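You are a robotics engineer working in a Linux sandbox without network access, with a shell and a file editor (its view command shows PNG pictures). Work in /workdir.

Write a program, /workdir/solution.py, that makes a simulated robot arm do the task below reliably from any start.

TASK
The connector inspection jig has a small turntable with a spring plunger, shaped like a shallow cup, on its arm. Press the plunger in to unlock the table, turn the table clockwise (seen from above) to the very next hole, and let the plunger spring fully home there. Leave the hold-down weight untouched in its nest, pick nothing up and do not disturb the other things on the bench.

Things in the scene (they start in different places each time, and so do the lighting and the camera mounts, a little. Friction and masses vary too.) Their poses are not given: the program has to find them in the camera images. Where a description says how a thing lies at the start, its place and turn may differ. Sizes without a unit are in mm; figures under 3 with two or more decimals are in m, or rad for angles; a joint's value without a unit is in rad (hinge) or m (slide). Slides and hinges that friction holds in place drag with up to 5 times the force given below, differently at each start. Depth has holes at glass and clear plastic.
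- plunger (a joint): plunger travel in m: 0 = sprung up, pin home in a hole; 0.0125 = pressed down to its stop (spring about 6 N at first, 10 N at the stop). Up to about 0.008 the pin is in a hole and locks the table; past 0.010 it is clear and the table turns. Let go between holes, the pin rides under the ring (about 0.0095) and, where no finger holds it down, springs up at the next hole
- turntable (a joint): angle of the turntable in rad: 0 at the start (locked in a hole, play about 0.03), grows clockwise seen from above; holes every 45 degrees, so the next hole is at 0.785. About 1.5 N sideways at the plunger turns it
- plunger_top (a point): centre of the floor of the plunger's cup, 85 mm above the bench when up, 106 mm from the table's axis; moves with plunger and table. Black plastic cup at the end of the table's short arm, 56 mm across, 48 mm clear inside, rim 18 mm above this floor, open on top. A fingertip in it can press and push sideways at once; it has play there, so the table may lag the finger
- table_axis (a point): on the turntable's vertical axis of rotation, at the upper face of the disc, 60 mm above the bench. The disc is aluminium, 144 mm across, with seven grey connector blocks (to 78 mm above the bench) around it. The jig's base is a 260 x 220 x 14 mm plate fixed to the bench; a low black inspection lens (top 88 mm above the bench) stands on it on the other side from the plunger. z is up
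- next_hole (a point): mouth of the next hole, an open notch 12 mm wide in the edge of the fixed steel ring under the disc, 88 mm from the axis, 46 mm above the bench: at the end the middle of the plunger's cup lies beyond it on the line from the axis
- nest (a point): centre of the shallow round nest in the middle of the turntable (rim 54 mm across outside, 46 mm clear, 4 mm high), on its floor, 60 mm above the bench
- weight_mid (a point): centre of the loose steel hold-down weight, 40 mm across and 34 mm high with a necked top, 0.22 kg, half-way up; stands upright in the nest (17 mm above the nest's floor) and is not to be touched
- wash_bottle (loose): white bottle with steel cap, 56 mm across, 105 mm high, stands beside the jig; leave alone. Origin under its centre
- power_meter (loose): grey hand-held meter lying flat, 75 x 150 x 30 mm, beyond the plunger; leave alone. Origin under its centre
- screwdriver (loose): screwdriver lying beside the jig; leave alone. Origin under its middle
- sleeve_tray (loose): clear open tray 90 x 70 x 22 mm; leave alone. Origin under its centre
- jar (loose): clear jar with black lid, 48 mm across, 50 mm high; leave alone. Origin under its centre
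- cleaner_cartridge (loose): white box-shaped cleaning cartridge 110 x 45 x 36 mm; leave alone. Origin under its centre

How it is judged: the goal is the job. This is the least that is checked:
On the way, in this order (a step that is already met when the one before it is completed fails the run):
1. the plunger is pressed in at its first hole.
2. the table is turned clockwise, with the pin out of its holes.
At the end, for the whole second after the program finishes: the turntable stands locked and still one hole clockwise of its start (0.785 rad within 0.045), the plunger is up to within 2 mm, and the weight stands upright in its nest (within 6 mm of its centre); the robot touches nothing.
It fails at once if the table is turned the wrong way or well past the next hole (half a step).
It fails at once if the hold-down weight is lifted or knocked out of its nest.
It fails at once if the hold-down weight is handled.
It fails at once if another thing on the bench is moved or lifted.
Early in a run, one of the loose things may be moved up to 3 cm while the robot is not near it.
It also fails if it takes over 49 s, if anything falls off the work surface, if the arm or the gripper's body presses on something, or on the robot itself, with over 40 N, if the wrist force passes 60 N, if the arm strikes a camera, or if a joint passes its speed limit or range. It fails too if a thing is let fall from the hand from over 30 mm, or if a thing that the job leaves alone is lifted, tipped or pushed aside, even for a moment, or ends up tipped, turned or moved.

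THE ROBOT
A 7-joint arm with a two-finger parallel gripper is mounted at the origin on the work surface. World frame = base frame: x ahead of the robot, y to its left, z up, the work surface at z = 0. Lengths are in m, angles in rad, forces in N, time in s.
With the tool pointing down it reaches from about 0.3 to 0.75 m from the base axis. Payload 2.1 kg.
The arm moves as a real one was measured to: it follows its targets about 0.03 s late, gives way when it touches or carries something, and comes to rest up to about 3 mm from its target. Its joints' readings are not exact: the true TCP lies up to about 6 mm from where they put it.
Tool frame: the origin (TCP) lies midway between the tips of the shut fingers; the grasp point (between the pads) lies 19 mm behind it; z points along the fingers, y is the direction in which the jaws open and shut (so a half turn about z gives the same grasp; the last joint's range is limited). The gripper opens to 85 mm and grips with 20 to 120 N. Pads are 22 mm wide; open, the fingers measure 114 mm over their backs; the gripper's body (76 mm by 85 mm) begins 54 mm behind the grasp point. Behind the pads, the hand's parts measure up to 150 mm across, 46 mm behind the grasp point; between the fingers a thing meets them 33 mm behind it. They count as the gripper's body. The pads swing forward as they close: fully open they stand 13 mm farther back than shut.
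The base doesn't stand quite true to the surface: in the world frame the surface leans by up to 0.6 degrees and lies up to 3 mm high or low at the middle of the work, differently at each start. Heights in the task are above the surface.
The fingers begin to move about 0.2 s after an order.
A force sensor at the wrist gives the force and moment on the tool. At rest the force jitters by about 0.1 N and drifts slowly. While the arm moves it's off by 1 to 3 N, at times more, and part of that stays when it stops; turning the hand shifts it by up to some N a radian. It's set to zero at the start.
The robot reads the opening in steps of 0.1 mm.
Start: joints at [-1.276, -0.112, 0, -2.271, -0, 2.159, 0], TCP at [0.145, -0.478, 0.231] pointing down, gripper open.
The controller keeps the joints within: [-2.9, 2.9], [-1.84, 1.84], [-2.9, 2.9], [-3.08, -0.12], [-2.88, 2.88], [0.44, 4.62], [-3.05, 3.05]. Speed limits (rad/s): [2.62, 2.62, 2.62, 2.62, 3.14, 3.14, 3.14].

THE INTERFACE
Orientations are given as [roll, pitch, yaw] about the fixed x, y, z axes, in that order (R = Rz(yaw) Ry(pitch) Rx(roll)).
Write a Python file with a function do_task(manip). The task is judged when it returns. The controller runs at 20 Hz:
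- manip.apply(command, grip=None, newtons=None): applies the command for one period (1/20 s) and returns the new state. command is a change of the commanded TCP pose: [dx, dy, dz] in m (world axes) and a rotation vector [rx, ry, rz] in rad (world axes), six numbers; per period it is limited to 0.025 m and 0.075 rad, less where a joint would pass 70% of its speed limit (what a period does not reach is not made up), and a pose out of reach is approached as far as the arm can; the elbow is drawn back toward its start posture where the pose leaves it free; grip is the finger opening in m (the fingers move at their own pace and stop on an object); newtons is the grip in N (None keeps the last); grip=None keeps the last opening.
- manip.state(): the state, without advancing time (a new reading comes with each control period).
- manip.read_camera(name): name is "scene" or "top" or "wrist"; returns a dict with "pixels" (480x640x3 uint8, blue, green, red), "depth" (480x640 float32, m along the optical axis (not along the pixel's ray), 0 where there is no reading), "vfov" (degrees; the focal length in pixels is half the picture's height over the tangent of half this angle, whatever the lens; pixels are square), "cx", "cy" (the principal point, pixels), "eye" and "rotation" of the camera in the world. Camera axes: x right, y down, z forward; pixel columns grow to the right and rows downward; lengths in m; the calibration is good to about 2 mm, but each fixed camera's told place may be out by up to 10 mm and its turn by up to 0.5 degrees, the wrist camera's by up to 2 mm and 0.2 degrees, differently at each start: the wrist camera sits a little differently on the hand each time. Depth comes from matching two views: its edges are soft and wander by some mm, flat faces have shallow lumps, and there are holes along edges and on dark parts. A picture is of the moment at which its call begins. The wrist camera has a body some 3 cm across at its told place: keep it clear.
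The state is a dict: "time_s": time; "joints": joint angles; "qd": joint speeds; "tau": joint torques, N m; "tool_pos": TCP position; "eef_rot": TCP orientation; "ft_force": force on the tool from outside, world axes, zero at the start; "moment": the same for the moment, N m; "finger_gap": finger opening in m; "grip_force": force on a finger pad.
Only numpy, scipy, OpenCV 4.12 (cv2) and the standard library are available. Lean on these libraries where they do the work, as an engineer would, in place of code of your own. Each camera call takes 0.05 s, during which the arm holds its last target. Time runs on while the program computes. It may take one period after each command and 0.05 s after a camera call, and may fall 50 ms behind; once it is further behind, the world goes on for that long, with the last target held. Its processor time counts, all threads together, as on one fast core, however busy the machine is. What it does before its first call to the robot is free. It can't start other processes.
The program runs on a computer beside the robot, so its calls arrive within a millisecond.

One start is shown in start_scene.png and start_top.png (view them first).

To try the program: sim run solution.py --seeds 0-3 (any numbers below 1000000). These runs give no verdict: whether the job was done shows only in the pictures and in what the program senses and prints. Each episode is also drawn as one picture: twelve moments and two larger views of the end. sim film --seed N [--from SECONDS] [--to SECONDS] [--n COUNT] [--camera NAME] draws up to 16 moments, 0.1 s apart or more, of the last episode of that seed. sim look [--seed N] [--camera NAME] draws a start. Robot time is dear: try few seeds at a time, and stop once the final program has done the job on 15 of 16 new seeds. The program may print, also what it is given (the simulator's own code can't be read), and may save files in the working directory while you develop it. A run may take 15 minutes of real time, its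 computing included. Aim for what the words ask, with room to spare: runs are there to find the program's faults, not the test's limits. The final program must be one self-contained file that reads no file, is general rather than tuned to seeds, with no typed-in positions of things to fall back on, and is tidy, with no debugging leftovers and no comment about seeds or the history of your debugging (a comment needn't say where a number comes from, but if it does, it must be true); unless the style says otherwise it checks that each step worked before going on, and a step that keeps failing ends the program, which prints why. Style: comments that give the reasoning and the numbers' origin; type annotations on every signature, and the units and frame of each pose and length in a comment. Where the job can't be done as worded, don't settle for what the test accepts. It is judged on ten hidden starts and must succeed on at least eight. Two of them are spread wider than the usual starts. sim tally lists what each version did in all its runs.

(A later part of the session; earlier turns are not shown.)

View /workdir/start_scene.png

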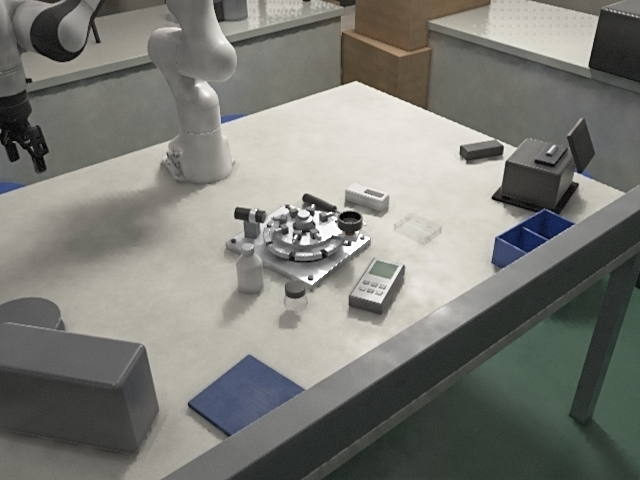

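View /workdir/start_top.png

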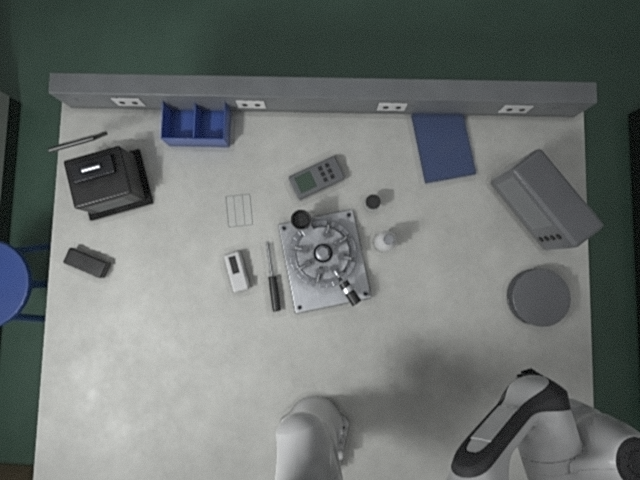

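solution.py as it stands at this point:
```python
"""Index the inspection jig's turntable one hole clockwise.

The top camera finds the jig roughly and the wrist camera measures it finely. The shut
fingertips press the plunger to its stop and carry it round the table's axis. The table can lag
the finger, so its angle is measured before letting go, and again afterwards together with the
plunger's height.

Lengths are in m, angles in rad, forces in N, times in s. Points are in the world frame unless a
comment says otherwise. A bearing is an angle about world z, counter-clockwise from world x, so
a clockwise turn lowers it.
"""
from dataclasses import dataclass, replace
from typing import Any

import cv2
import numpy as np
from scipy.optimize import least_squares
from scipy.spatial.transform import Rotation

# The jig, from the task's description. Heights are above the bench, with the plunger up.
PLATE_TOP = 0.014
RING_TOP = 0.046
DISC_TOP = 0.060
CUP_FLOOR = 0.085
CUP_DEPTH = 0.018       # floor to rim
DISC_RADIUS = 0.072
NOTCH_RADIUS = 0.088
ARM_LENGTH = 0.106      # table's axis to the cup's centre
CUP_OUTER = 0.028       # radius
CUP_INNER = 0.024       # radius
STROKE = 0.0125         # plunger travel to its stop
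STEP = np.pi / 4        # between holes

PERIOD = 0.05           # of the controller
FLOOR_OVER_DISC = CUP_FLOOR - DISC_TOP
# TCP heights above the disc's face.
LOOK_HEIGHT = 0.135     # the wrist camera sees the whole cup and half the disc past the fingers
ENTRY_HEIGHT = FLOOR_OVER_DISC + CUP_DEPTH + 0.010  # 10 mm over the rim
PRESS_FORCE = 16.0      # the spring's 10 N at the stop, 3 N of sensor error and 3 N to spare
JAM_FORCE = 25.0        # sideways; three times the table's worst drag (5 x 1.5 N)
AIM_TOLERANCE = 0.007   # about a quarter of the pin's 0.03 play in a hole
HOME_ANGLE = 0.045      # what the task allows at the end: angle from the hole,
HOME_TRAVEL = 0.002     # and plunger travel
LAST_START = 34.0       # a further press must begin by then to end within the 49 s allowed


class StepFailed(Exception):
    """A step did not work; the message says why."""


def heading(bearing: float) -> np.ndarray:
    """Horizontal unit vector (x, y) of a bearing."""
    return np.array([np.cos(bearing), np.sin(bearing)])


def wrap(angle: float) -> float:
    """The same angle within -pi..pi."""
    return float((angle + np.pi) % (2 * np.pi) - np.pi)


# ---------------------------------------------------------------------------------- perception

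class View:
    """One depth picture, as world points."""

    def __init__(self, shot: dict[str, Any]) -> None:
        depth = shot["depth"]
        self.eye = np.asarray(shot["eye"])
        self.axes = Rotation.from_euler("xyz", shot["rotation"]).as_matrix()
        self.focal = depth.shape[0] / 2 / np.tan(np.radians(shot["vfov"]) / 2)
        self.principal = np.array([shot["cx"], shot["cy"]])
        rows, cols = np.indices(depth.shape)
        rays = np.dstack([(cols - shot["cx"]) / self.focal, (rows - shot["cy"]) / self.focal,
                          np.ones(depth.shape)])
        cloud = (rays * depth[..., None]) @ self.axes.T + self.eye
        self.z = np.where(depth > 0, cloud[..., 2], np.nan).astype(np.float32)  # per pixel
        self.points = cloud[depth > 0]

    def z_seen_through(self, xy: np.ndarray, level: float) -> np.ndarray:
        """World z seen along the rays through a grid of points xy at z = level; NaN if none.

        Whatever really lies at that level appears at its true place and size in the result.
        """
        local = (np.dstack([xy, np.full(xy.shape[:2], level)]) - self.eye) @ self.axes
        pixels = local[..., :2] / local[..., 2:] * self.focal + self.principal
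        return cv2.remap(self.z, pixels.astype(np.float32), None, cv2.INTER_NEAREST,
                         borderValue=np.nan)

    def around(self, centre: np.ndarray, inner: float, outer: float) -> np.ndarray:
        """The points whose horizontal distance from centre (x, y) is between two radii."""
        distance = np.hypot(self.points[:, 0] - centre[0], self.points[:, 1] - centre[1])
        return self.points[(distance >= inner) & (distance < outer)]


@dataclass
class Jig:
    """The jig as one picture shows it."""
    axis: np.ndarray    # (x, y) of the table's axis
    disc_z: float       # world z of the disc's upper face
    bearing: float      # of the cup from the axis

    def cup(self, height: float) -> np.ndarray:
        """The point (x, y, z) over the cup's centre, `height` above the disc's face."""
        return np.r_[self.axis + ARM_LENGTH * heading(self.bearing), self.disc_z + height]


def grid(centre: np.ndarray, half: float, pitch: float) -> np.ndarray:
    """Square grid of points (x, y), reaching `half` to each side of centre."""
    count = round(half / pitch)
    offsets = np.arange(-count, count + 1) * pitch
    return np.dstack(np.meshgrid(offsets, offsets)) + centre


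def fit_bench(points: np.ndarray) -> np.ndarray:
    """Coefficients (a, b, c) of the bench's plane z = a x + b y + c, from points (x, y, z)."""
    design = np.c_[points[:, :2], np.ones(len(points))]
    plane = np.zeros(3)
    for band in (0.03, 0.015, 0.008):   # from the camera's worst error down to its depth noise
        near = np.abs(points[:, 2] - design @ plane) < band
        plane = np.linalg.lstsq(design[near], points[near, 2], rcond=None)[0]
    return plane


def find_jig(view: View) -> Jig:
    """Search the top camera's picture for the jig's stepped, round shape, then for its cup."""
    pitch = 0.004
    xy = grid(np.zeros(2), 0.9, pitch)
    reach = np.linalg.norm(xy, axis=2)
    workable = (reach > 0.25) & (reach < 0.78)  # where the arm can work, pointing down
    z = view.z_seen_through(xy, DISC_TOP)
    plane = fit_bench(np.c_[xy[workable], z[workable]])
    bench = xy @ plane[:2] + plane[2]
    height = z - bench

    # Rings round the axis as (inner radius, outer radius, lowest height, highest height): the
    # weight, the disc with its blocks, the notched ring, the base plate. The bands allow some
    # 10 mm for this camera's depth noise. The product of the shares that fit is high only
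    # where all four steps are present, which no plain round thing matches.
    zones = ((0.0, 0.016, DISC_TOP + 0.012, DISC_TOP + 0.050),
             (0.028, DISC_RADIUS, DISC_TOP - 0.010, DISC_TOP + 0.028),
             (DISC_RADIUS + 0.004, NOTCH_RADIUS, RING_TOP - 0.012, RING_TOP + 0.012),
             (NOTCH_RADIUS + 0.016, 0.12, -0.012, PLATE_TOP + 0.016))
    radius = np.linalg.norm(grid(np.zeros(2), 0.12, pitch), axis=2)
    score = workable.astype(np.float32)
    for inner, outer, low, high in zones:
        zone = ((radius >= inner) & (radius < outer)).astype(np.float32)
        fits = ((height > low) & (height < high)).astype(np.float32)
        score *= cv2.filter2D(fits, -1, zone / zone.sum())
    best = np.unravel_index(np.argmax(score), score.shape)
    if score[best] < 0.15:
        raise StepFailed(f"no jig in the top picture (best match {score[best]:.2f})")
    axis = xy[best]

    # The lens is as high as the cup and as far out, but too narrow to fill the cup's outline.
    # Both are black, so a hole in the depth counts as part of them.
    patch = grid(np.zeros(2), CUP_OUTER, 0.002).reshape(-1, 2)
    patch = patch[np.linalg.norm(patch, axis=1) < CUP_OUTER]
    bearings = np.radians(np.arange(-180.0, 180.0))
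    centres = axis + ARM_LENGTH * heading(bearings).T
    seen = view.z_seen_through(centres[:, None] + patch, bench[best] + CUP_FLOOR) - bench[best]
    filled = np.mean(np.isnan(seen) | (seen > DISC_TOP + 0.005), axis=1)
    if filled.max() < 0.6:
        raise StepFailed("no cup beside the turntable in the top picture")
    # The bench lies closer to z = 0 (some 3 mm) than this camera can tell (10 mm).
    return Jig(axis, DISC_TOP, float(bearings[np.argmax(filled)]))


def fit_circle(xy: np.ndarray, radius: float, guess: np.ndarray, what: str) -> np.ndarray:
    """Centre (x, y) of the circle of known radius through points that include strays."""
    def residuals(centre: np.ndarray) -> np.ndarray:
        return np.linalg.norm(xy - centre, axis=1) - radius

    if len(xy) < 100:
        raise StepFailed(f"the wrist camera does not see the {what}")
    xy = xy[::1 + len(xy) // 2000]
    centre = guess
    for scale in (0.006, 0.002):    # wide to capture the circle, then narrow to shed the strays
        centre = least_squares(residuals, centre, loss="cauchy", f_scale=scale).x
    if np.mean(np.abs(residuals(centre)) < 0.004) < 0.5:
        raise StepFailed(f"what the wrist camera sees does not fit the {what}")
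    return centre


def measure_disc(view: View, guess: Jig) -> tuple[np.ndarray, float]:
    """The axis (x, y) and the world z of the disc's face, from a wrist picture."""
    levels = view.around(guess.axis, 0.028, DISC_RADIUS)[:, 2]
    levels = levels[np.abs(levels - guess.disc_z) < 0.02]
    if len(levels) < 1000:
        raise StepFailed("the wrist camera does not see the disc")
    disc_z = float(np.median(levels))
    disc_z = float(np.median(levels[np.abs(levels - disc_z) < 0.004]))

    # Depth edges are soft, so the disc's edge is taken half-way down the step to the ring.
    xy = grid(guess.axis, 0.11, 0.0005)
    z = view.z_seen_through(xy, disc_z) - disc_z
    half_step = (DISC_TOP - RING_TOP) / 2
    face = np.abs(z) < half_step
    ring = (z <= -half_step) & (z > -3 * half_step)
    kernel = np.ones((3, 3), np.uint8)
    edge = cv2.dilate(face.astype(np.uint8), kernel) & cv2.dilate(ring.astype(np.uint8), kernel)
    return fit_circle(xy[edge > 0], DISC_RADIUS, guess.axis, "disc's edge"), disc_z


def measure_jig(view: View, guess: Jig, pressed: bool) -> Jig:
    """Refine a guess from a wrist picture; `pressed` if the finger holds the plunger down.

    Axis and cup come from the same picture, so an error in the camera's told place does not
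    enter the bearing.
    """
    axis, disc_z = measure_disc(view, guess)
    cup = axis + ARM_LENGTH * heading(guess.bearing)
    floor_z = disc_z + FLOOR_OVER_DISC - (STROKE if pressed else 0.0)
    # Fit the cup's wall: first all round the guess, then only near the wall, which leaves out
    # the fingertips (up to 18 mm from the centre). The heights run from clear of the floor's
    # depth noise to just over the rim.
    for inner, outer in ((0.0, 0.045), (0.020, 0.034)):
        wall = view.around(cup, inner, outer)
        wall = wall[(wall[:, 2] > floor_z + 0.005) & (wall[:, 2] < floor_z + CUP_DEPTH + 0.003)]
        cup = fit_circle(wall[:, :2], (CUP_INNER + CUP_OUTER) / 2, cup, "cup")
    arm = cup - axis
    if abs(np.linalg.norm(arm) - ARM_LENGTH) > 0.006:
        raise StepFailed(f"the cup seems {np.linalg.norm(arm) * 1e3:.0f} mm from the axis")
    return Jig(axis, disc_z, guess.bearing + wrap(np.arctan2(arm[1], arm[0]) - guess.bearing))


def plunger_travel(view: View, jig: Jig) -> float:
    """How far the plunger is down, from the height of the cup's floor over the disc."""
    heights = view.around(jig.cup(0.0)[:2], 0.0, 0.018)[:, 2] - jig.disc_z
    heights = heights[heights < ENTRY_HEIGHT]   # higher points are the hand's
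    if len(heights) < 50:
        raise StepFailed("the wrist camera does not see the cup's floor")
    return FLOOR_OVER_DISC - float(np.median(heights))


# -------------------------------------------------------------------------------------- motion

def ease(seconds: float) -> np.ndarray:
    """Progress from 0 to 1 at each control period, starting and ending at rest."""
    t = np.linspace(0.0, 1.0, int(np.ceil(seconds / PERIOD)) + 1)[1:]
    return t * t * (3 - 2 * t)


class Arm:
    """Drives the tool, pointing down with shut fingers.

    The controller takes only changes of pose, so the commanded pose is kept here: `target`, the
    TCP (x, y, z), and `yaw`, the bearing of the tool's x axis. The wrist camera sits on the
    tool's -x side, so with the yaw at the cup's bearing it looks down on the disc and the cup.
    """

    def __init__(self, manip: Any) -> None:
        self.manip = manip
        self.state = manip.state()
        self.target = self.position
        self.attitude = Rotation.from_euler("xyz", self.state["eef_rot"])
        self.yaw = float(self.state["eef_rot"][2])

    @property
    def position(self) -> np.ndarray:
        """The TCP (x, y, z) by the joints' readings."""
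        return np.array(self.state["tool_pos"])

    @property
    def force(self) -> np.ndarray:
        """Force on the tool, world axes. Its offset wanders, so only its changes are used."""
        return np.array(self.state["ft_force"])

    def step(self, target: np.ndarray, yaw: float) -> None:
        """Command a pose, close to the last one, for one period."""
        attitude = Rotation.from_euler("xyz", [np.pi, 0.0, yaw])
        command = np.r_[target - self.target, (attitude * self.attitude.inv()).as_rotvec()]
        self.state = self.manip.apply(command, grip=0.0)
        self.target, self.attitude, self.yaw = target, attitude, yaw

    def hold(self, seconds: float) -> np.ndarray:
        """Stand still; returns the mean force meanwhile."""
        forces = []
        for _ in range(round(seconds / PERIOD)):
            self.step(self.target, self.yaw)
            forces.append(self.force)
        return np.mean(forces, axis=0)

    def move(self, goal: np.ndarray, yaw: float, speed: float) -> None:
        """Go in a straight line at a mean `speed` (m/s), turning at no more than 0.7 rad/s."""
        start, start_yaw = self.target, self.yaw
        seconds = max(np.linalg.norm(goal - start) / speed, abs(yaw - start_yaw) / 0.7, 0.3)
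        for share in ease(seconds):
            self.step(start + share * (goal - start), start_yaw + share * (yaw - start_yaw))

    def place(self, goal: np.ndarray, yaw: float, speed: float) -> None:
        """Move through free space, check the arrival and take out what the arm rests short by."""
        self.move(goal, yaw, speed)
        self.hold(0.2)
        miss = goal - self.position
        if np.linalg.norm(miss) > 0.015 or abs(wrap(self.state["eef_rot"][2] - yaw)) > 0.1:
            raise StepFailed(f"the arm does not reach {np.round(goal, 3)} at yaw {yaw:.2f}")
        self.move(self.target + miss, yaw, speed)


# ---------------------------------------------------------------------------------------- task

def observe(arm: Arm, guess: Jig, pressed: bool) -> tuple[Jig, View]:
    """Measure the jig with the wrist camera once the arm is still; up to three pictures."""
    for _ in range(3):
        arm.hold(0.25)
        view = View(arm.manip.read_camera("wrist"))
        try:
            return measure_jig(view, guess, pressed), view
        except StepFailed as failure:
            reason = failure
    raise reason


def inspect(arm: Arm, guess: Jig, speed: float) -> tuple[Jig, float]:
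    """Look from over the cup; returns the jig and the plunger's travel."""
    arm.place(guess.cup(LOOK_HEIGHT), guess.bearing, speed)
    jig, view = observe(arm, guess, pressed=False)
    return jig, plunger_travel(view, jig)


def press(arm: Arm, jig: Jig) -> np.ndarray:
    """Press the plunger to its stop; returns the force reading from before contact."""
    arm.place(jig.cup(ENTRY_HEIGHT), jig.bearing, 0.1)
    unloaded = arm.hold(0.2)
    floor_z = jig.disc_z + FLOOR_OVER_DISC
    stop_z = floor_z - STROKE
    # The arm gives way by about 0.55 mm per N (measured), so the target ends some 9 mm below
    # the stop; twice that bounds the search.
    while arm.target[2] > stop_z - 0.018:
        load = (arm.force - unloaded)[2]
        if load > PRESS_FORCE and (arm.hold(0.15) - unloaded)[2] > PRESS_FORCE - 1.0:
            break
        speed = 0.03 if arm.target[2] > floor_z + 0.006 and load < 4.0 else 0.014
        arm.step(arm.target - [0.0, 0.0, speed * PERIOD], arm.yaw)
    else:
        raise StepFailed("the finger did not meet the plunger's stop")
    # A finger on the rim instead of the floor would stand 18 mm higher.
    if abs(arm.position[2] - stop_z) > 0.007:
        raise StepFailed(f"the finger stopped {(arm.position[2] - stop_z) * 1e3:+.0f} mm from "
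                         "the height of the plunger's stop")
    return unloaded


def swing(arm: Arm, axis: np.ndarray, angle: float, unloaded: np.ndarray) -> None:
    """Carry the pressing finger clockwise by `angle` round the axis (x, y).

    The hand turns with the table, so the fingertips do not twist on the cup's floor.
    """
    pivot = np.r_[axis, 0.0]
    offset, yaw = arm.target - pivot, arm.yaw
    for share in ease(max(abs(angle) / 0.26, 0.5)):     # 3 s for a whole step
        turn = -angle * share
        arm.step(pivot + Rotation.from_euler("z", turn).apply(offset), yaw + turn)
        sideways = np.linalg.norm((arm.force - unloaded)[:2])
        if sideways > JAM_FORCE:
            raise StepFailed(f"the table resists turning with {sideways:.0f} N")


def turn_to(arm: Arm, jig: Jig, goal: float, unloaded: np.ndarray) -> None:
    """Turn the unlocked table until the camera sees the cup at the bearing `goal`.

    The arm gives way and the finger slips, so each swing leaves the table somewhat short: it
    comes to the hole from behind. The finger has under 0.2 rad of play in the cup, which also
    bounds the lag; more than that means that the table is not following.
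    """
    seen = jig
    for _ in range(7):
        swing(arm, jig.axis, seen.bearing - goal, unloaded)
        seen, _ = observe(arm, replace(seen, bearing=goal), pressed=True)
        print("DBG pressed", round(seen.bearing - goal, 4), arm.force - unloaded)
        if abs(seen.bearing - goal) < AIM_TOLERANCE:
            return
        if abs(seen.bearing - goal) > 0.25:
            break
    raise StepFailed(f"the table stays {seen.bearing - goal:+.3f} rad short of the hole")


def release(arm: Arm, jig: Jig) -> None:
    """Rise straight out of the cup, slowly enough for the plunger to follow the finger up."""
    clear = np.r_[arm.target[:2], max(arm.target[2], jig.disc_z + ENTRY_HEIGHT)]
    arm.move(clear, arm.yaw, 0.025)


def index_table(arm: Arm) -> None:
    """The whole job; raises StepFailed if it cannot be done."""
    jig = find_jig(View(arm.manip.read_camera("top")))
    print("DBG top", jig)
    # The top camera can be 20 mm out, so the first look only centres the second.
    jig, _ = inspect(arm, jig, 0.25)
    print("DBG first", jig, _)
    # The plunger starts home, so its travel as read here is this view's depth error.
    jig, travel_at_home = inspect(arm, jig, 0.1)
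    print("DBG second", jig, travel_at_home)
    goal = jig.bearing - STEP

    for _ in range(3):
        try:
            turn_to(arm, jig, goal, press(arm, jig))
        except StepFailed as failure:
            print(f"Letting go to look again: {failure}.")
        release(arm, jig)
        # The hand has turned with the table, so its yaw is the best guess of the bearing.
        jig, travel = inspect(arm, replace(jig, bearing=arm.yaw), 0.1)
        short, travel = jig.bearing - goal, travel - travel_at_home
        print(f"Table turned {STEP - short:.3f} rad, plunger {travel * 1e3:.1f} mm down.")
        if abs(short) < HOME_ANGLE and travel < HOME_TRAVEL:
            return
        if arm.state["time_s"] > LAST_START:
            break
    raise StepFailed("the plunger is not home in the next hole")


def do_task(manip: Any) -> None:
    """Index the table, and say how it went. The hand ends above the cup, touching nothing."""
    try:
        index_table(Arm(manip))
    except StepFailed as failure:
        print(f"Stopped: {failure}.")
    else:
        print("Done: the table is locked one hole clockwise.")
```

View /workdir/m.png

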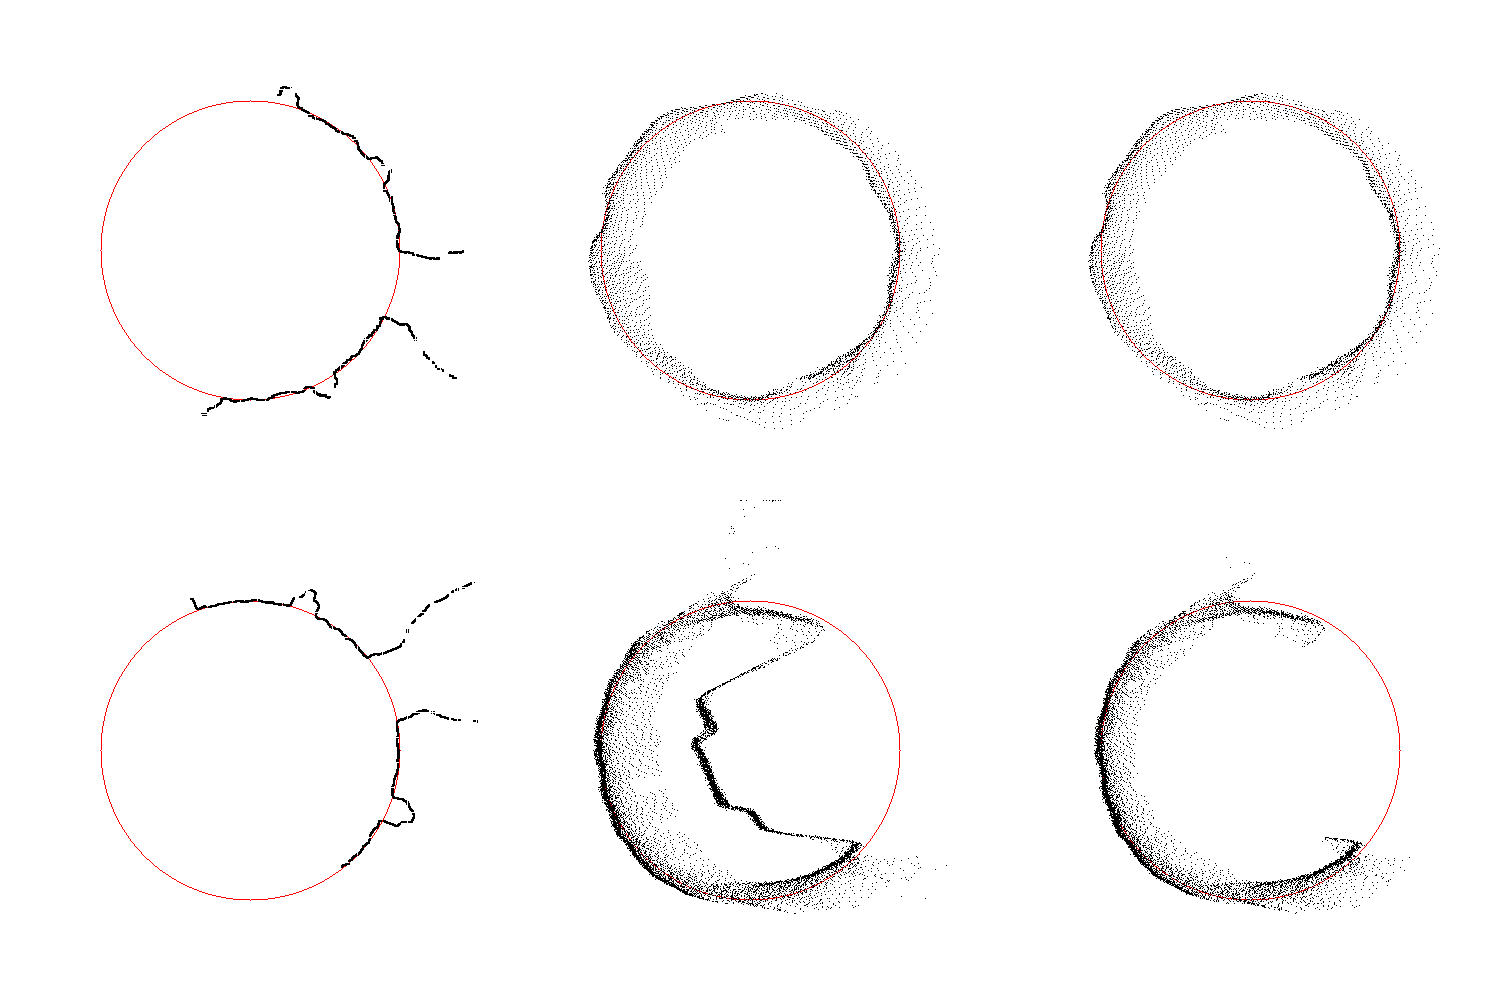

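```bash
cd /workdir; python3 - <<'E'
s=open('solution.py').read()
s=''.join(l for l in s.splitlines(True) if 'DBG' not in l)
s=s.replace('''    if np.mean(np.abs(residuals(centre)) < 0.004) < 0.5:''','''    # The outlines of the arm and the connectors make up to 40% of a good disc edge stray.
    if np.mean(np.abs(residuals(centre)) < 0.004) < 0.35:''')
s=s.replace("make up to 40% of a good disc edge stray","leave only some 60% of a disc edge's points on it")
s=s.replace("    # The outlines of the arm and the connectors leave only some 60% of a disc edge's points on it.","    # Even a good disc edge has only some 60% of its points on the circle: the rest outline the\n    # table's arm and the connectors.")
s=s.replace("LAST_START = 34.0       # a further press must begin by then to end within the 49 s allowed","LAST_START = 31.0       # a further try takes at most some 17 s, and 49 s are allowed")
s=s.replace("stays {seen.bearing - goal:+.3f} rad short of the hole","stays {abs(seen.bearing - goal):.3f} rad from the hole")
s=s.replace("    if abs(np.linalg.norm(arm) - ARM_LENGTH) > 0.006:","    if abs(np.linalg.norm(arm) - ARM_LENGTH) > 0.006:   # soft depth edges account for 2 mm")
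s=s.replace("        speed = 0.03 if","        # Slow (m/s) from just over the floor on, so that the stop is met gently.\n        speed = 0.03 if")
open('solution.py','w').write(s)
E
cat solution.py; sim run solution.py --seeds 100-103
```

```text
"""Index the inspection jig's turntable one hole clockwise.

The top camera finds the jig roughly and the wrist camera measures it finely. The shut
fingertips press the plunger to its stop and carry it round the table's axis. The table can lag
the finger, so its angle is measured before letting go, and again afterwards together with the
plunger's height.

Lengths are in m, angles in rad, forces in N, times in s. Points are in the world frame unless a
comment says otherwise. A bearing is an angle about world z, counter-clockwise from world x, so
a clockwise turn lowers it.
"""
from dataclasses import dataclass, replace
from typing import Any

import cv2
import numpy as np
from scipy.optimize import least_squares
from scipy.spatial.transform import Rotation

# The jig, from the task's description. Heights are above the bench, with the plunger up.
PLATE_TOP = 0.014
RING_TOP = 0.046
DISC_TOP = 0.060
CUP_FLOOR = 0.085
CUP_DEPTH = 0.018       # floor to rim
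DISC_RADIUS = 0.072
NOTCH_RADIUS = 0.088
ARM_LENGTH = 0.106      # table's axis to the cup's centre
CUP_OUTER = 0.028       # radius
CUP_INNER = 0.024       # radius
STROKE = 0.0125         # plunger travel to its stop
STEP = np.pi / 4        # between holes

PERIOD = 0.05           # of the controller
FLOOR_OVER_DISC = CUP_FLOOR - DISC_TOP
# TCP heights above the disc's face.
LOOK_HEIGHT = 0.135     # the wrist camera sees the whole cup and half the disc past the fingers
ENTRY_HEIGHT = FLOOR_OVER_DISC + CUP_DEPTH + 0.010  # 10 mm over the rim
PRESS_FORCE = 16.0      # the spring's 10 N at the stop, 3 N of sensor error and 3 N to spare
JAM_FORCE = 25.0        # sideways; three times the table's worst drag (5 x 1.5 N)
AIM_TOLERANCE = 0.007   # about a quarter of the pin's 0.03 play in a hole
HOME_ANGLE = 0.045      # what the task allows at the end: angle from the hole,
HOME_TRAVEL = 0.002     # and plunger travel
LAST_START = 31.0       # a further try takes at most some 17 s, and 49 s are allowed


class StepFailed(Exception):
    """A step did not work; the message says why."""


def heading(bearing: float) -> np.ndarray:
    """Horizontal unit vector (x, y) of a bearing."""
    return np.array([np.cos(bearing), np.sin(bearing)])


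def wrap(angle: float) -> float:
    """The same angle within -pi..pi."""
    return float((angle + np.pi) % (2 * np.pi) - np.pi)


# ---------------------------------------------------------------------------------- perception

class View:
    """One depth picture, as world points."""

    def __init__(self, shot: dict[str, Any]) -> None:
        depth = shot["depth"]
        self.eye = np.asarray(shot["eye"])
        self.axes = Rotation.from_euler("xyz", shot["rotation"]).as_matrix()
        self.focal = depth.shape[0] / 2 / np.tan(np.radians(shot["vfov"]) / 2)
        self.principal = np.array([shot["cx"], shot["cy"]])
        rows, cols = np.indices(depth.shape)
        rays = np.dstack([(cols - shot["cx"]) / self.focal, (rows - shot["cy"]) / self.focal,
                          np.ones(depth.shape)])
        cloud = (rays * depth[..., None]) @ self.axes.T + self.eye
        self.z = np.where(depth > 0, cloud[..., 2], np.nan).astype(np.float32)  # per pixel
        self.points = cloud[depth > 0]

    def z_seen_through(self, xy: np.ndarray, level: float) -> np.ndarray:
        """World z seen along the rays through a grid of points xy at z = level; NaN if none.

        Whatever really lies at that level appears at its true place and size in the result.
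        """
        local = (np.dstack([xy, np.full(xy.shape[:2], level)]) - self.eye) @ self.axes
        pixels = local[..., :2] / local[..., 2:] * self.focal + self.principal
        return cv2.remap(self.z, pixels.astype(np.float32), None, cv2.INTER_NEAREST,
                         borderValue=np.nan)

    def around(self, centre: np.ndarray, inner: float, outer: float) -> np.ndarray:
        """The points whose horizontal distance from centre (x, y) is between two radii."""
        distance = np.hypot(self.points[:, 0] - centre[0], self.points[:, 1] - centre[1])
        return self.points[(distance >= inner) & (distance < outer)]


@dataclass
class Jig:
    """The jig as one picture shows it."""
    axis: np.ndarray    # (x, y) of the table's axis
    disc_z: float       # world z of the disc's upper face
    bearing: float      # of the cup from the axis

    def cup(self, height: float) -> np.ndarray:
        """The point (x, y, z) over the cup's centre, `height` above the disc's face."""
        return np.r_[self.axis + ARM_LENGTH * heading(self.bearing), self.disc_z + height]


def grid(centre: np.ndarray, half: float, pitch: float) -> np.ndarray:
    """Square grid of points (x, y), reaching `half` to each side of centre."""
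    count = round(half / pitch)
    offsets = np.arange(-count, count + 1) * pitch
    return np.dstack(np.meshgrid(offsets, offsets)) + centre


def fit_bench(points: np.ndarray) -> np.ndarray:
    """Coefficients (a, b, c) of the bench's plane z = a x + b y + c, from points (x, y, z)."""
    design = np.c_[points[:, :2], np.ones(len(points))]
    plane = np.zeros(3)
    for band in (0.03, 0.015, 0.008):   # from the camera's worst error down to its depth noise
        near = np.abs(points[:, 2] - design @ plane) < band
        plane = np.linalg.lstsq(design[near], points[near, 2], rcond=None)[0]
    return plane


def find_jig(view: View) -> Jig:
    """Search the top camera's picture for the jig's stepped, round shape, then for its cup."""
    pitch = 0.004
    xy = grid(np.zeros(2), 0.9, pitch)
    reach = np.linalg.norm(xy, axis=2)
    workable = (reach > 0.25) & (reach < 0.78)  # where the arm can work, pointing down
    z = view.z_seen_through(xy, DISC_TOP)
    plane = fit_bench(np.c_[xy[workable], z[workable]])
    bench = xy @ plane[:2] + plane[2]
    height = z - bench

    # Rings round the axis as (inner radius, outer radius, lowest height, highest height): the
    # weight, the disc with its blocks, the notched ring, the base plate. The bands allow some
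    # 10 mm for this camera's depth noise. The product of the shares that fit is high only
    # where all four steps are present, which no plain round thing matches.
    zones = ((0.0, 0.016, DISC_TOP + 0.012, DISC_TOP + 0.050),
             (0.028, DISC_RADIUS, DISC_TOP - 0.010, DISC_TOP + 0.028),
             (DISC_RADIUS + 0.004, NOTCH_RADIUS, RING_TOP - 0.012, RING_TOP + 0.012),
             (NOTCH_RADIUS + 0.016, 0.12, -0.012, PLATE_TOP + 0.016))
    radius = np.linalg.norm(grid(np.zeros(2), 0.12, pitch), axis=2)
    score = workable.astype(np.float32)
    for inner, outer, low, high in zones:
        zone = ((radius >= inner) & (radius < outer)).astype(np.float32)
        fits = ((height > low) & (height < high)).astype(np.float32)
        score *= cv2.filter2D(fits, -1, zone / zone.sum())
    best = np.unravel_index(np.argmax(score), score.shape)
    if score[best] < 0.15:
        raise StepFailed(f"no jig in the top picture (best match {score[best]:.2f})")
    axis = xy[best]

    # The lens is as high as the cup and as far out, but too narrow to fill the cup's outline.
    # Both are black, so a hole in the depth counts as part of them.
    patch = grid(np.zeros(2), CUP_OUTER, 0.002).reshape(-1, 2)
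    patch = patch[np.linalg.norm(patch, axis=1) < CUP_OUTER]
    bearings = np.radians(np.arange(-180.0, 180.0))
    centres = axis + ARM_LENGTH * heading(bearings).T
    seen = view.z_seen_through(centres[:, None] + patch, bench[best] + CUP_FLOOR) - bench[best]
    filled = np.mean(np.isnan(seen) | (seen > DISC_TOP + 0.005), axis=1)
    if filled.max() < 0.6:
        raise StepFailed("no cup beside the turntable in the top picture")
    # The bench lies closer to z = 0 (some 3 mm) than this camera can tell (10 mm).
    return Jig(axis, DISC_TOP, float(bearings[np.argmax(filled)]))


def fit_circle(xy: np.ndarray, radius: float, guess: np.ndarray, what: str) -> np.ndarray:
    """Centre (x, y) of the circle of known radius through points that include strays."""
    def residuals(centre: np.ndarray) -> np.ndarray:
        return np.linalg.norm(xy - centre, axis=1) - radius

    if len(xy) < 100:
        raise StepFailed(f"the wrist camera does not see the {what}")
    xy = xy[::1 + len(xy) // 2000]
    centre = guess
    for scale in (0.006, 0.002):    # wide to capture the circle, then narrow to shed the strays
        centre = least_squares(residuals, centre, loss="cauchy", f_scale=scale).x
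    # Even a good disc edge has only some 60% of its points on the circle: the rest outline the
    # table's arm and the connectors.
    if np.mean(np.abs(residuals(centre)) < 0.004) < 0.35:
        raise StepFailed(f"what the wrist camera sees does not fit the {what}")
    return centre


def measure_disc(view: View, guess: Jig) -> tuple[np.ndarray, float]:
    """The axis (x, y) and the world z of the disc's face, from a wrist picture."""
    levels = view.around(guess.axis, 0.028, DISC_RADIUS)[:, 2]
    levels = levels[np.abs(levels - guess.disc_z) < 0.02]
    if len(levels) < 1000:
        raise StepFailed("the wrist camera does not see the disc")
    disc_z = float(np.median(levels))
    disc_z = float(np.median(levels[np.abs(levels - disc_z) < 0.004]))

    # Depth edges are soft, so the disc's edge is taken half-way down the step to the ring.
    xy = grid(guess.axis, 0.11, 0.0005)
    z = view.z_seen_through(xy, disc_z) - disc_z
    half_step = (DISC_TOP - RING_TOP) / 2
    face = np.abs(z) < half_step
    ring = (z <= -half_step) & (z > -3 * half_step)
    kernel = np.ones((3, 3), np.uint8)
    edge = cv2.dilate(face.astype(np.uint8), kernel) & cv2.dilate(ring.astype(np.uint8), kernel)
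    return fit_circle(xy[edge > 0], DISC_RADIUS, guess.axis, "disc's edge"), disc_z


def measure_jig(view: View, guess: Jig, pressed: bool) -> Jig:
    """Refine a guess from a wrist picture; `pressed` if the finger holds the plunger down.

    Axis and cup come from the same picture, so an error in the camera's told place does not
    enter the bearing.
    """
    axis, disc_z = measure_disc(view, guess)
    cup = axis + ARM_LENGTH * heading(guess.bearing)
    floor_z = disc_z + FLOOR_OVER_DISC - (STROKE if pressed else 0.0)
    # Fit the cup's wall: first all round the guess, then only near the wall, which leaves out
    # the fingertips (up to 18 mm from the centre). The heights run from clear of the floor's
    # depth noise to just over the rim.
    for inner, outer in ((0.0, 0.045), (0.020, 0.034)):
        wall = view.around(cup, inner, outer)
        wall = wall[(wall[:, 2] > floor_z + 0.005) & (wall[:, 2] < floor_z + CUP_DEPTH + 0.003)]
        cup = fit_circle(wall[:, :2], (CUP_INNER + CUP_OUTER) / 2, cup, "cup")
    arm = cup - axis
    if abs(np.linalg.norm(arm) - ARM_LENGTH) > 0.006:   # soft depth edges account for 2 mm
        raise StepFailed(f"the cup seems {np.linalg.norm(arm) * 1e3:.0f} mm from the axis")
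    return Jig(axis, disc_z, guess.bearing + wrap(np.arctan2(arm[1], arm[0]) - guess.bearing))


def plunger_travel(view: View, jig: Jig) -> float:
    """How far the plunger is down, from the height of the cup's floor over the disc."""
    heights = view.around(jig.cup(0.0)[:2], 0.0, 0.018)[:, 2] - jig.disc_z
    heights = heights[heights < ENTRY_HEIGHT]   # higher points are the hand's
    if len(heights) < 50:
        raise StepFailed("the wrist camera does not see the cup's floor")
    return FLOOR_OVER_DISC - float(np.median(heights))


# -------------------------------------------------------------------------------------- motion

def ease(seconds: float) -> np.ndarray:
    """Progress from 0 to 1 at each control period, starting and ending at rest."""
    t = np.linspace(0.0, 1.0, int(np.ceil(seconds / PERIOD)) + 1)[1:]
    return t * t * (3 - 2 * t)


class Arm:
    """Drives the tool, pointing down with shut fingers.

    The controller takes only changes of pose, so the commanded pose is kept here: `target`, the
    TCP (x, y, z), and `yaw`, the bearing of the tool's x axis. The wrist camera sits on the
    tool's -x side, so with the yaw at the cup's bearing it looks down on the disc and the cup.
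    """

    def __init__(self, manip: Any) -> None:
        self.manip = manip
        self.state = manip.state()
        self.target = self.position
        self.attitude = Rotation.from_euler("xyz", self.state["eef_rot"])
        self.yaw = float(self.state["eef_rot"][2])

    @property
    def position(self) -> np.ndarray:
        """The TCP (x, y, z) by the joints' readings."""
        return np.array(self.state["tool_pos"])

    @property
    def force(self) -> np.ndarray:
        """Force on the tool, world axes. Its offset wanders, so only its changes are used."""
        return np.array(self.state["ft_force"])

    def step(self, target: np.ndarray, yaw: float) -> None:
        """Command a pose, close to the last one, for one period."""
        attitude = Rotation.from_euler("xyz", [np.pi, 0.0, yaw])
        command = np.r_[target - self.target, (attitude * self.attitude.inv()).as_rotvec()]
        self.state = self.manip.apply(command, grip=0.0)
        self.target, self.attitude, self.yaw = target, attitude, yaw

    def hold(self, seconds: float) -> np.ndarray:
        """Stand still; returns the mean force meanwhile."""
        forces = []
        for _ in range(round(seconds / PERIOD)):
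            self.step(self.target, self.yaw)
            forces.append(self.force)
        return np.mean(forces, axis=0)

    def move(self, goal: np.ndarray, yaw: float, speed: float) -> None:
        """Go in a straight line at a mean `speed` (m/s), turning at no more than 0.7 rad/s."""
        start, start_yaw = self.target, self.yaw
        seconds = max(np.linalg.norm(goal - start) / speed, abs(yaw - start_yaw) / 0.7, 0.3)
        for share in ease(seconds):
            self.step(start + share * (goal - start), start_yaw + share * (yaw - start_yaw))

    def place(self, goal: np.ndarray, yaw: float, speed: float) -> None:
        """Move through free space, check the arrival and take out what the arm rests short by."""
        self.move(goal, yaw, speed)
        self.hold(0.2)
        miss = goal - self.position
        if np.linalg.norm(miss) > 0.015 or abs(wrap(self.state["eef_rot"][2] - yaw)) > 0.1:
            raise StepFailed(f"the arm does not reach {np.round(goal, 3)} at yaw {yaw:.2f}")
        self.move(self.target + miss, yaw, speed)


# ---------------------------------------------------------------------------------------- task

def observe(arm: Arm, guess: Jig, pressed: bool) -> tuple[Jig, View]:
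    """Measure the jig with the wrist camera once the arm is still; up to three pictures."""
    for _ in range(3):
        arm.hold(0.25)
        view = View(arm.manip.read_camera("wrist"))
        try:
            return measure_jig(view, guess, pressed), view
        except StepFailed as failure:
            reason = failure
    raise reason


def inspect(arm: Arm, guess: Jig, speed: float) -> tuple[Jig, float]:
    """Look from over the cup; returns the jig and the plunger's travel."""
    arm.place(guess.cup(LOOK_HEIGHT), guess.bearing, speed)
    jig, view = observe(arm, guess, pressed=False)
    return jig, plunger_travel(view, jig)


def press(arm: Arm, jig: Jig) -> np.ndarray:
    """Press the plunger to its stop; returns the force reading from before contact."""
    arm.place(jig.cup(ENTRY_HEIGHT), jig.bearing, 0.1)
    unloaded = arm.hold(0.2)
    floor_z = jig.disc_z + FLOOR_OVER_DISC
    stop_z = floor_z - STROKE
    # The arm gives way by about 0.55 mm per N (measured), so the target ends some 9 mm below
    # the stop; twice that bounds the search.
    while arm.target[2] > stop_z - 0.018:
        load = (arm.force - unloaded)[2]
        if load > PRESS_FORCE and (arm.hold(0.15) - unloaded)[2] > PRESS_FORCE - 1.0:
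            break
        # Slow (m/s) from just over the floor on, so that the stop is met gently.
        speed = 0.03 if arm.target[2] > floor_z + 0.006 and load < 4.0 else 0.014
        arm.step(arm.target - [0.0, 0.0, speed * PERIOD], arm.yaw)
    else:
        raise StepFailed("the finger did not meet the plunger's stop")
    # A finger on the rim instead of the floor would stand 18 mm higher.
    if abs(arm.position[2] - stop_z) > 0.007:
        raise StepFailed(f"the finger stopped {(arm.position[2] - stop_z) * 1e3:+.0f} mm from "
                         "the height of the plunger's stop")
    return unloaded


def swing(arm: Arm, axis: np.ndarray, angle: float, unloaded: np.ndarray) -> None:
    """Carry the pressing finger clockwise by `angle` round the axis (x, y).

    The hand turns with the table, so the fingertips do not twist on the cup's floor.
    """
    pivot = np.r_[axis, 0.0]
    offset, yaw = arm.target - pivot, arm.yaw
    for share in ease(max(abs(angle) / 0.26, 0.5)):     # 3 s for a whole step
        turn = -angle * share
        arm.step(pivot + Rotation.from_euler("z", turn).apply(offset), yaw + turn)
        sideways = np.linalg.norm((arm.force - unloaded)[:2])
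        if sideways > JAM_FORCE:
            raise StepFailed(f"the table resists turning with {sideways:.0f} N")


def turn_to(arm: Arm, jig: Jig, goal: float, unloaded: np.ndarray) -> None:
    """Turn the unlocked table until the camera sees the cup at the bearing `goal`.

    The arm gives way and the finger slips, so each swing leaves the table somewhat short: it
    comes to the hole from behind. The finger has under 0.2 rad of play in the cup, which also
    bounds the lag; more than that means that the table is not following.
    """
    seen = jig
    for _ in range(7):
        swing(arm, jig.axis, seen.bearing - goal, unloaded)
        seen, _ = observe(arm, replace(seen, bearing=goal), pressed=True)
        if abs(seen.bearing - goal) < AIM_TOLERANCE:
            return
        if abs(seen.bearing - goal) > 0.25:
            break
    raise StepFailed(f"the table stays {abs(seen.bearing - goal):.3f} rad from the hole")


def release(arm: Arm, jig: Jig) -> None:
    """Rise straight out of the cup, slowly enough for the plunger to follow the finger up."""
    clear = np.r_[arm.target[:2], max(arm.target[2], jig.disc_z + ENTRY_HEIGHT)]
    arm.move(clear, arm.yaw, 0.025)


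def index_table(arm: Arm) -> None:
    """The whole job; raises StepFailed if it cannot be done."""
    jig = find_jig(View(arm.manip.read_camera("top")))
    # The top camera can be 20 mm out, so the first look only centres the second.
    jig, _ = inspect(arm, jig, 0.25)
    # The plunger starts home, so its travel as read here is this view's depth error.
    jig, travel_at_home = inspect(arm, jig, 0.1)
    goal = jig.bearing - STEP

    for _ in range(3):
        try:
            turn_to(arm, jig, goal, press(arm, jig))
        except StepFailed as failure:
            print(f"Letting go to look again: {failure}.")
        release(arm, jig)
        # The hand has turned with the table, so its yaw is the best guess of the bearing.
        jig, travel = inspect(arm, replace(jig, bearing=arm.yaw), 0.1)
        short, travel = jig.bearing - goal, travel - travel_at_home
        print(f"Table turned {STEP - short:.3f} rad, plunger {travel * 1e3:.1f} mm down.")
        if abs(short) < HOME_ANGLE and travel < HOME_TRAVEL:
            return
        if arm.state["time_s"] > LAST_START:
            break
    raise StepFailed("the plunger is not home in the next hole")


def do_task(manip: Any) -> None:
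    """Index the table, and say how it went. The hand ends above the cup, touching nothing."""
    try:
        index_table(Arm(manip))
    except StepFailed as failure:
        print(f"Stopped: {failure}.")
    else:
        print("Done: the table is locked one hole clockwise.")
seed 100: ran (18.52 s, 0.07 s of it while the program computed)
  peaks (forces smoothed over 0.04 s; joint_speed as a share of its limit): {'wrist_N': 19.31, 'joint_speed': 0.23}
  printed:
    Table turned 0.792 rad, plunger 0.0 mm down.
    Done: the table is locked one hole clockwise.
seed 101: ran (18.57 s, 0.07 s of it while the program computed)
  peaks (forces smoothed over 0.04 s; joint_speed as a share of its limit): {'wrist_N': 21.84, 'joint_speed': 0.24}
  printed:
    Table turned 0.781 rad, plunger -0.4 mm down.
    Done: the table is locked one hole clockwise.
seed 102: ran (18.37 s, 0.07 s of it while the program computed)
  peaks (forces smoothed over 0.04 s; joint_speed as a share of its limit): {'wrist_N': 21.54, 'joint_speed': 0.21}
  printed:
    Table turned 0.789 rad, plunger 0.2 mm down.
    Done: the table is locked one hole clockwise.
seed 103: ran (18.67 s, 0.07 s of it while the program computed)
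  peaks (forces smoothed over 0.04 s; joint_speed as a share of its limit): {'wrist_N': 20.77, 'joint_speed': 0.25}
  printed:
    Table turned 0.781 rad, plunger -0.2 mm down.
    Done: the table is locked one hole clockwise.
seed 100 drawn, picture: /workdir/pics/film_14_100.png
seed 101 drawn, picture: /workdir/pics/film_14_101.png
seed 102 drawn, picture: /workdir/pics/film_14_102.png
seed 103 drawn, picture: /workdir/pics/film_14_103.png
4 run
```

```bash
cd /workdir; sed -i 's|Go in a straight line at a mean `speed` (m/s), turning at no more than 0.7 rad/s.|Go in a straight line, at mean rates of up to `speed` (m/s) and 0.7 rad/s of yaw.|' solution.py
for r in 104-107 108-111 112-115; do sim run solution.py --seeds $r | grep -v drawn; done; sim tally
python3 - <<'E'
import cv2,glob,numpy as np
ims=[cv2.imread(glob.glob(f'pics/film_*_{s}.png')[0]) for s in range(100,116)]
ims=[cv2.resize(i[675:,:600],(480,360)) for i in ims]
cv2.imwrite('m.png',np.vstack([np.hstack(ims[k:k+4]) for k in range(0,16,4)]))
E
```

View /workdir/m.png

```text
seed 104: ran (18.36 s, 0.06 s of it while the program computed)
  peaks (forces smoothed over 0.04 s; joint_speed as a share of its limit): {'wrist_N': 20.4, 'joint_speed': 0.21}
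  printed:
    Table turned 0.783 rad, plunger 0.2 mm down.
    Done: the table is locked one hole clockwise.
seed 105: ran (18.56 s, 0.06 s of it while the program computed)
  peaks (forces smoothed over 0.04 s; joint_speed as a share of its limit): {'wrist_N': 20.85, 'joint_speed': 0.24}
  printed:
    Table turned 0.778 rad, plunger -0.1 mm down.
    Done: the table is locked one hole clockwise.
seed 106: ran (18.56 s, 0.06 s of it while the program computed)
  peaks (forces smoothed over 0.04 s; joint_speed as a share of its limit): {'wrist_N': 20.7, 'joint_speed': 0.23}
  printed:
    Table turned 0.778 rad, plunger 0.2 mm down.
    Done: the table is locked one hole clockwise.
seed 107: ran (19.27 s, 0.07 s of it while the program computed)
  peaks (forces smoothed over 0.04 s; joint_speed as a share of its limit): {'wrist_N': 22.21, 'joint_speed': 0.23}
  printed:
    Table turned 0.781 rad, plunger -0.3 mm down.
    Done: the table is locked one hole clockwise.
4 run
seed 108: ran (18.07 s, 0.07 s of it while the program computed)
  peaks (forces smoothed over 0.04 s; joint_speed as a share of its limit): {'wrist_N': 21.38, 'joint_speed': 0.22}
  printed:
    Table turned 0.784 rad, plunger 0.4 mm down.
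    Done: the table is locked one hole clockwise.
seed 109: ran (18.62 s, 0.07 s of it while the program computed)
  peaks (forces smoothed over 0.04 s; joint_speed as a share of its limit): {'wrist_N': 20.79, 'joint_speed': 0.23}
  printed:
    Table turned 0.792 rad, plunger -0.4 mm down.
    Done: the table is locked one hole clockwise.
seed 110: ran (18.52 s, 0.07 s of it while the program computed)
  peaks (forces smoothed over 0.04 s; joint_speed as a share of its limit): {'wrist_N': 21.45, 'joint_speed': 0.23}
  printed:
    Table turned 0.776 rad, plunger 0.1 mm down.
    Done: the table is locked one hole clockwise.
seed 111: ran (19.02 s, 0.07 s of it while the program computed)
  peaks (forces smoothed over 0.04 s; joint_speed as a share of its limit): {'wrist_N': 21.22, 'joint_speed': 0.21}
  printed:
    Table turned 0.779 rad, plunger -0.4 mm down.
    Done: the table is locked one hole clockwise.
4 run
seed 112: ran (18.62 s, 0.07 s of it while the program computed)
  peaks (forces smoothed over 0.04 s; joint_speed as a share of its limit): {'wrist_N': 20.17, 'joint_speed': 0.24}
  printed:
    Table turned 0.795 rad, plunger 0.1 mm down.
    Done: the table is locked one hole clockwise.
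seed 113: ran (18.57 s, 0.07 s of it while the program computed)
  peaks (forces smoothed over 0.04 s; joint_speed as a share of its limit): {'wrist_N': 21.07, 'joint_speed': 0.25}
  printed:
    Table turned 0.777 rad, plunger 0.1 mm down.
    Done: the table is locked one hole clockwise.
seed 114: ran (19.17 s, 0.07 s of it while the program computed)
  peaks (forces smoothed over 0.04 s; joint_speed as a share of its limit): {'wrist_N': 22.29, 'joint_speed': 0.2}
  printed:
    Table turned 0.775 rad, plunger -0.6 mm down.
    Done: the table is locked one hole clockwise.
seed 115: ran (18.62 s, 0.07 s of it while the program computed)
  peaks (forces smoothed over 0.04 s; joint_speed as a share of its limit): {'wrist_N': 20.86, 'joint_speed': 0.2}
  printed:
    Table turned 0.780 rad, plunger -0.3 mm down.
    Done: the table is locked one hole clockwise.
4 run
version 1, probe.py: 1 runs, on seeds 1; peak wrist force 1 N, highest fall 0 mm, largest shift of a thing to be left alone 0 mm
version 2, dev.py: 1 runs, on seeds 1; peak wrist force 21 N, highest fall 0 mm, largest shift of a thing to be left alone 0 mm
version 3, dev.py: 4 runs, on seeds 1-4; peak wrist force 21 N, highest fall 0 mm, largest shift of a thing to be left alone 0 mm
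version 4, inj.py: 1 runs, on seeds 6; peak wrist force 20 N, highest fall 0 mm, largest shift of a thing to be left alone 0 mm
version 5, inj.py: 1 runs, on seeds 12; peak wrist force 19 N, highest fall 0 mm, largest shift of a thing to be left alone 0 mm
version 6, inj.py: 1 runs, on seeds 6; peak wrist force 20 N, highest fall 0 mm, largest shift of a thing to be left alone 0 mm
version 7, inj.py: 1 runs, on seeds 8; peak wrist force 20 N, highest fall 0 mm, largest shift of a thing to be left alone 0 mm
version 8, solution.py: 4 runs, on seeds 100-103; peak wrist force 22 N, highest fall 0 mm, largest shift of a thing to be left alone 0 mm
version 9, solution.py as it stands: 12 runs, on seeds 104-115; peak wrist force 22 N, highest fall 0 mm, largest shift of a thing to be left alone 0 mm
```

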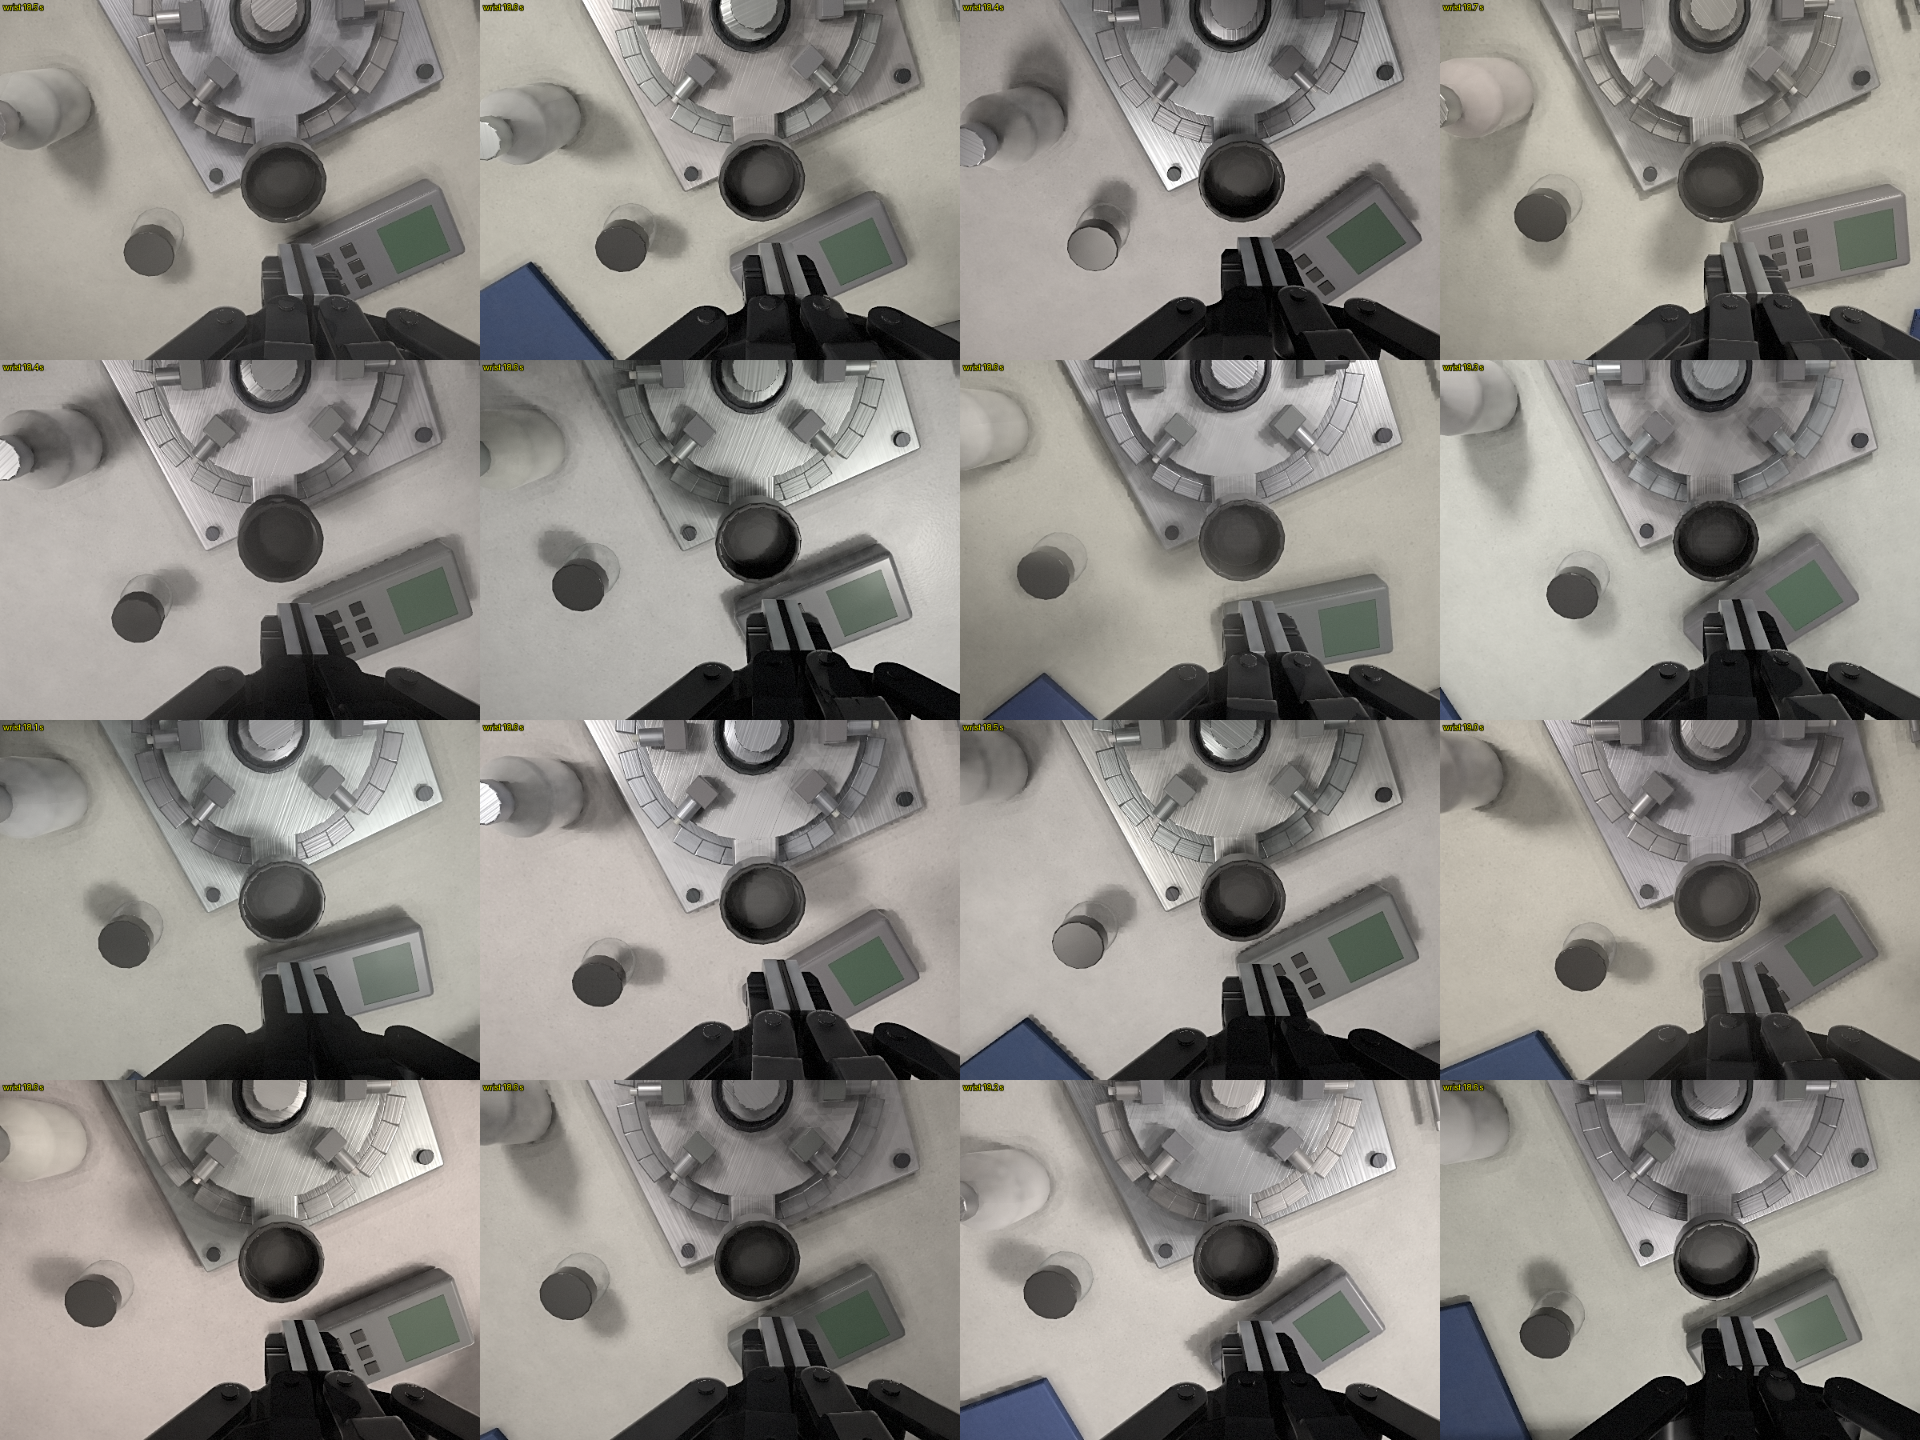

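```bash
cd /workdir; rm -rf d __pycache__ probe.py dev.py inj.py marg.py rec.txt show.py t.py t2.py v.py m.png; ls
```

```text
pics
solution.py
start_scene.png
start_top.png
```

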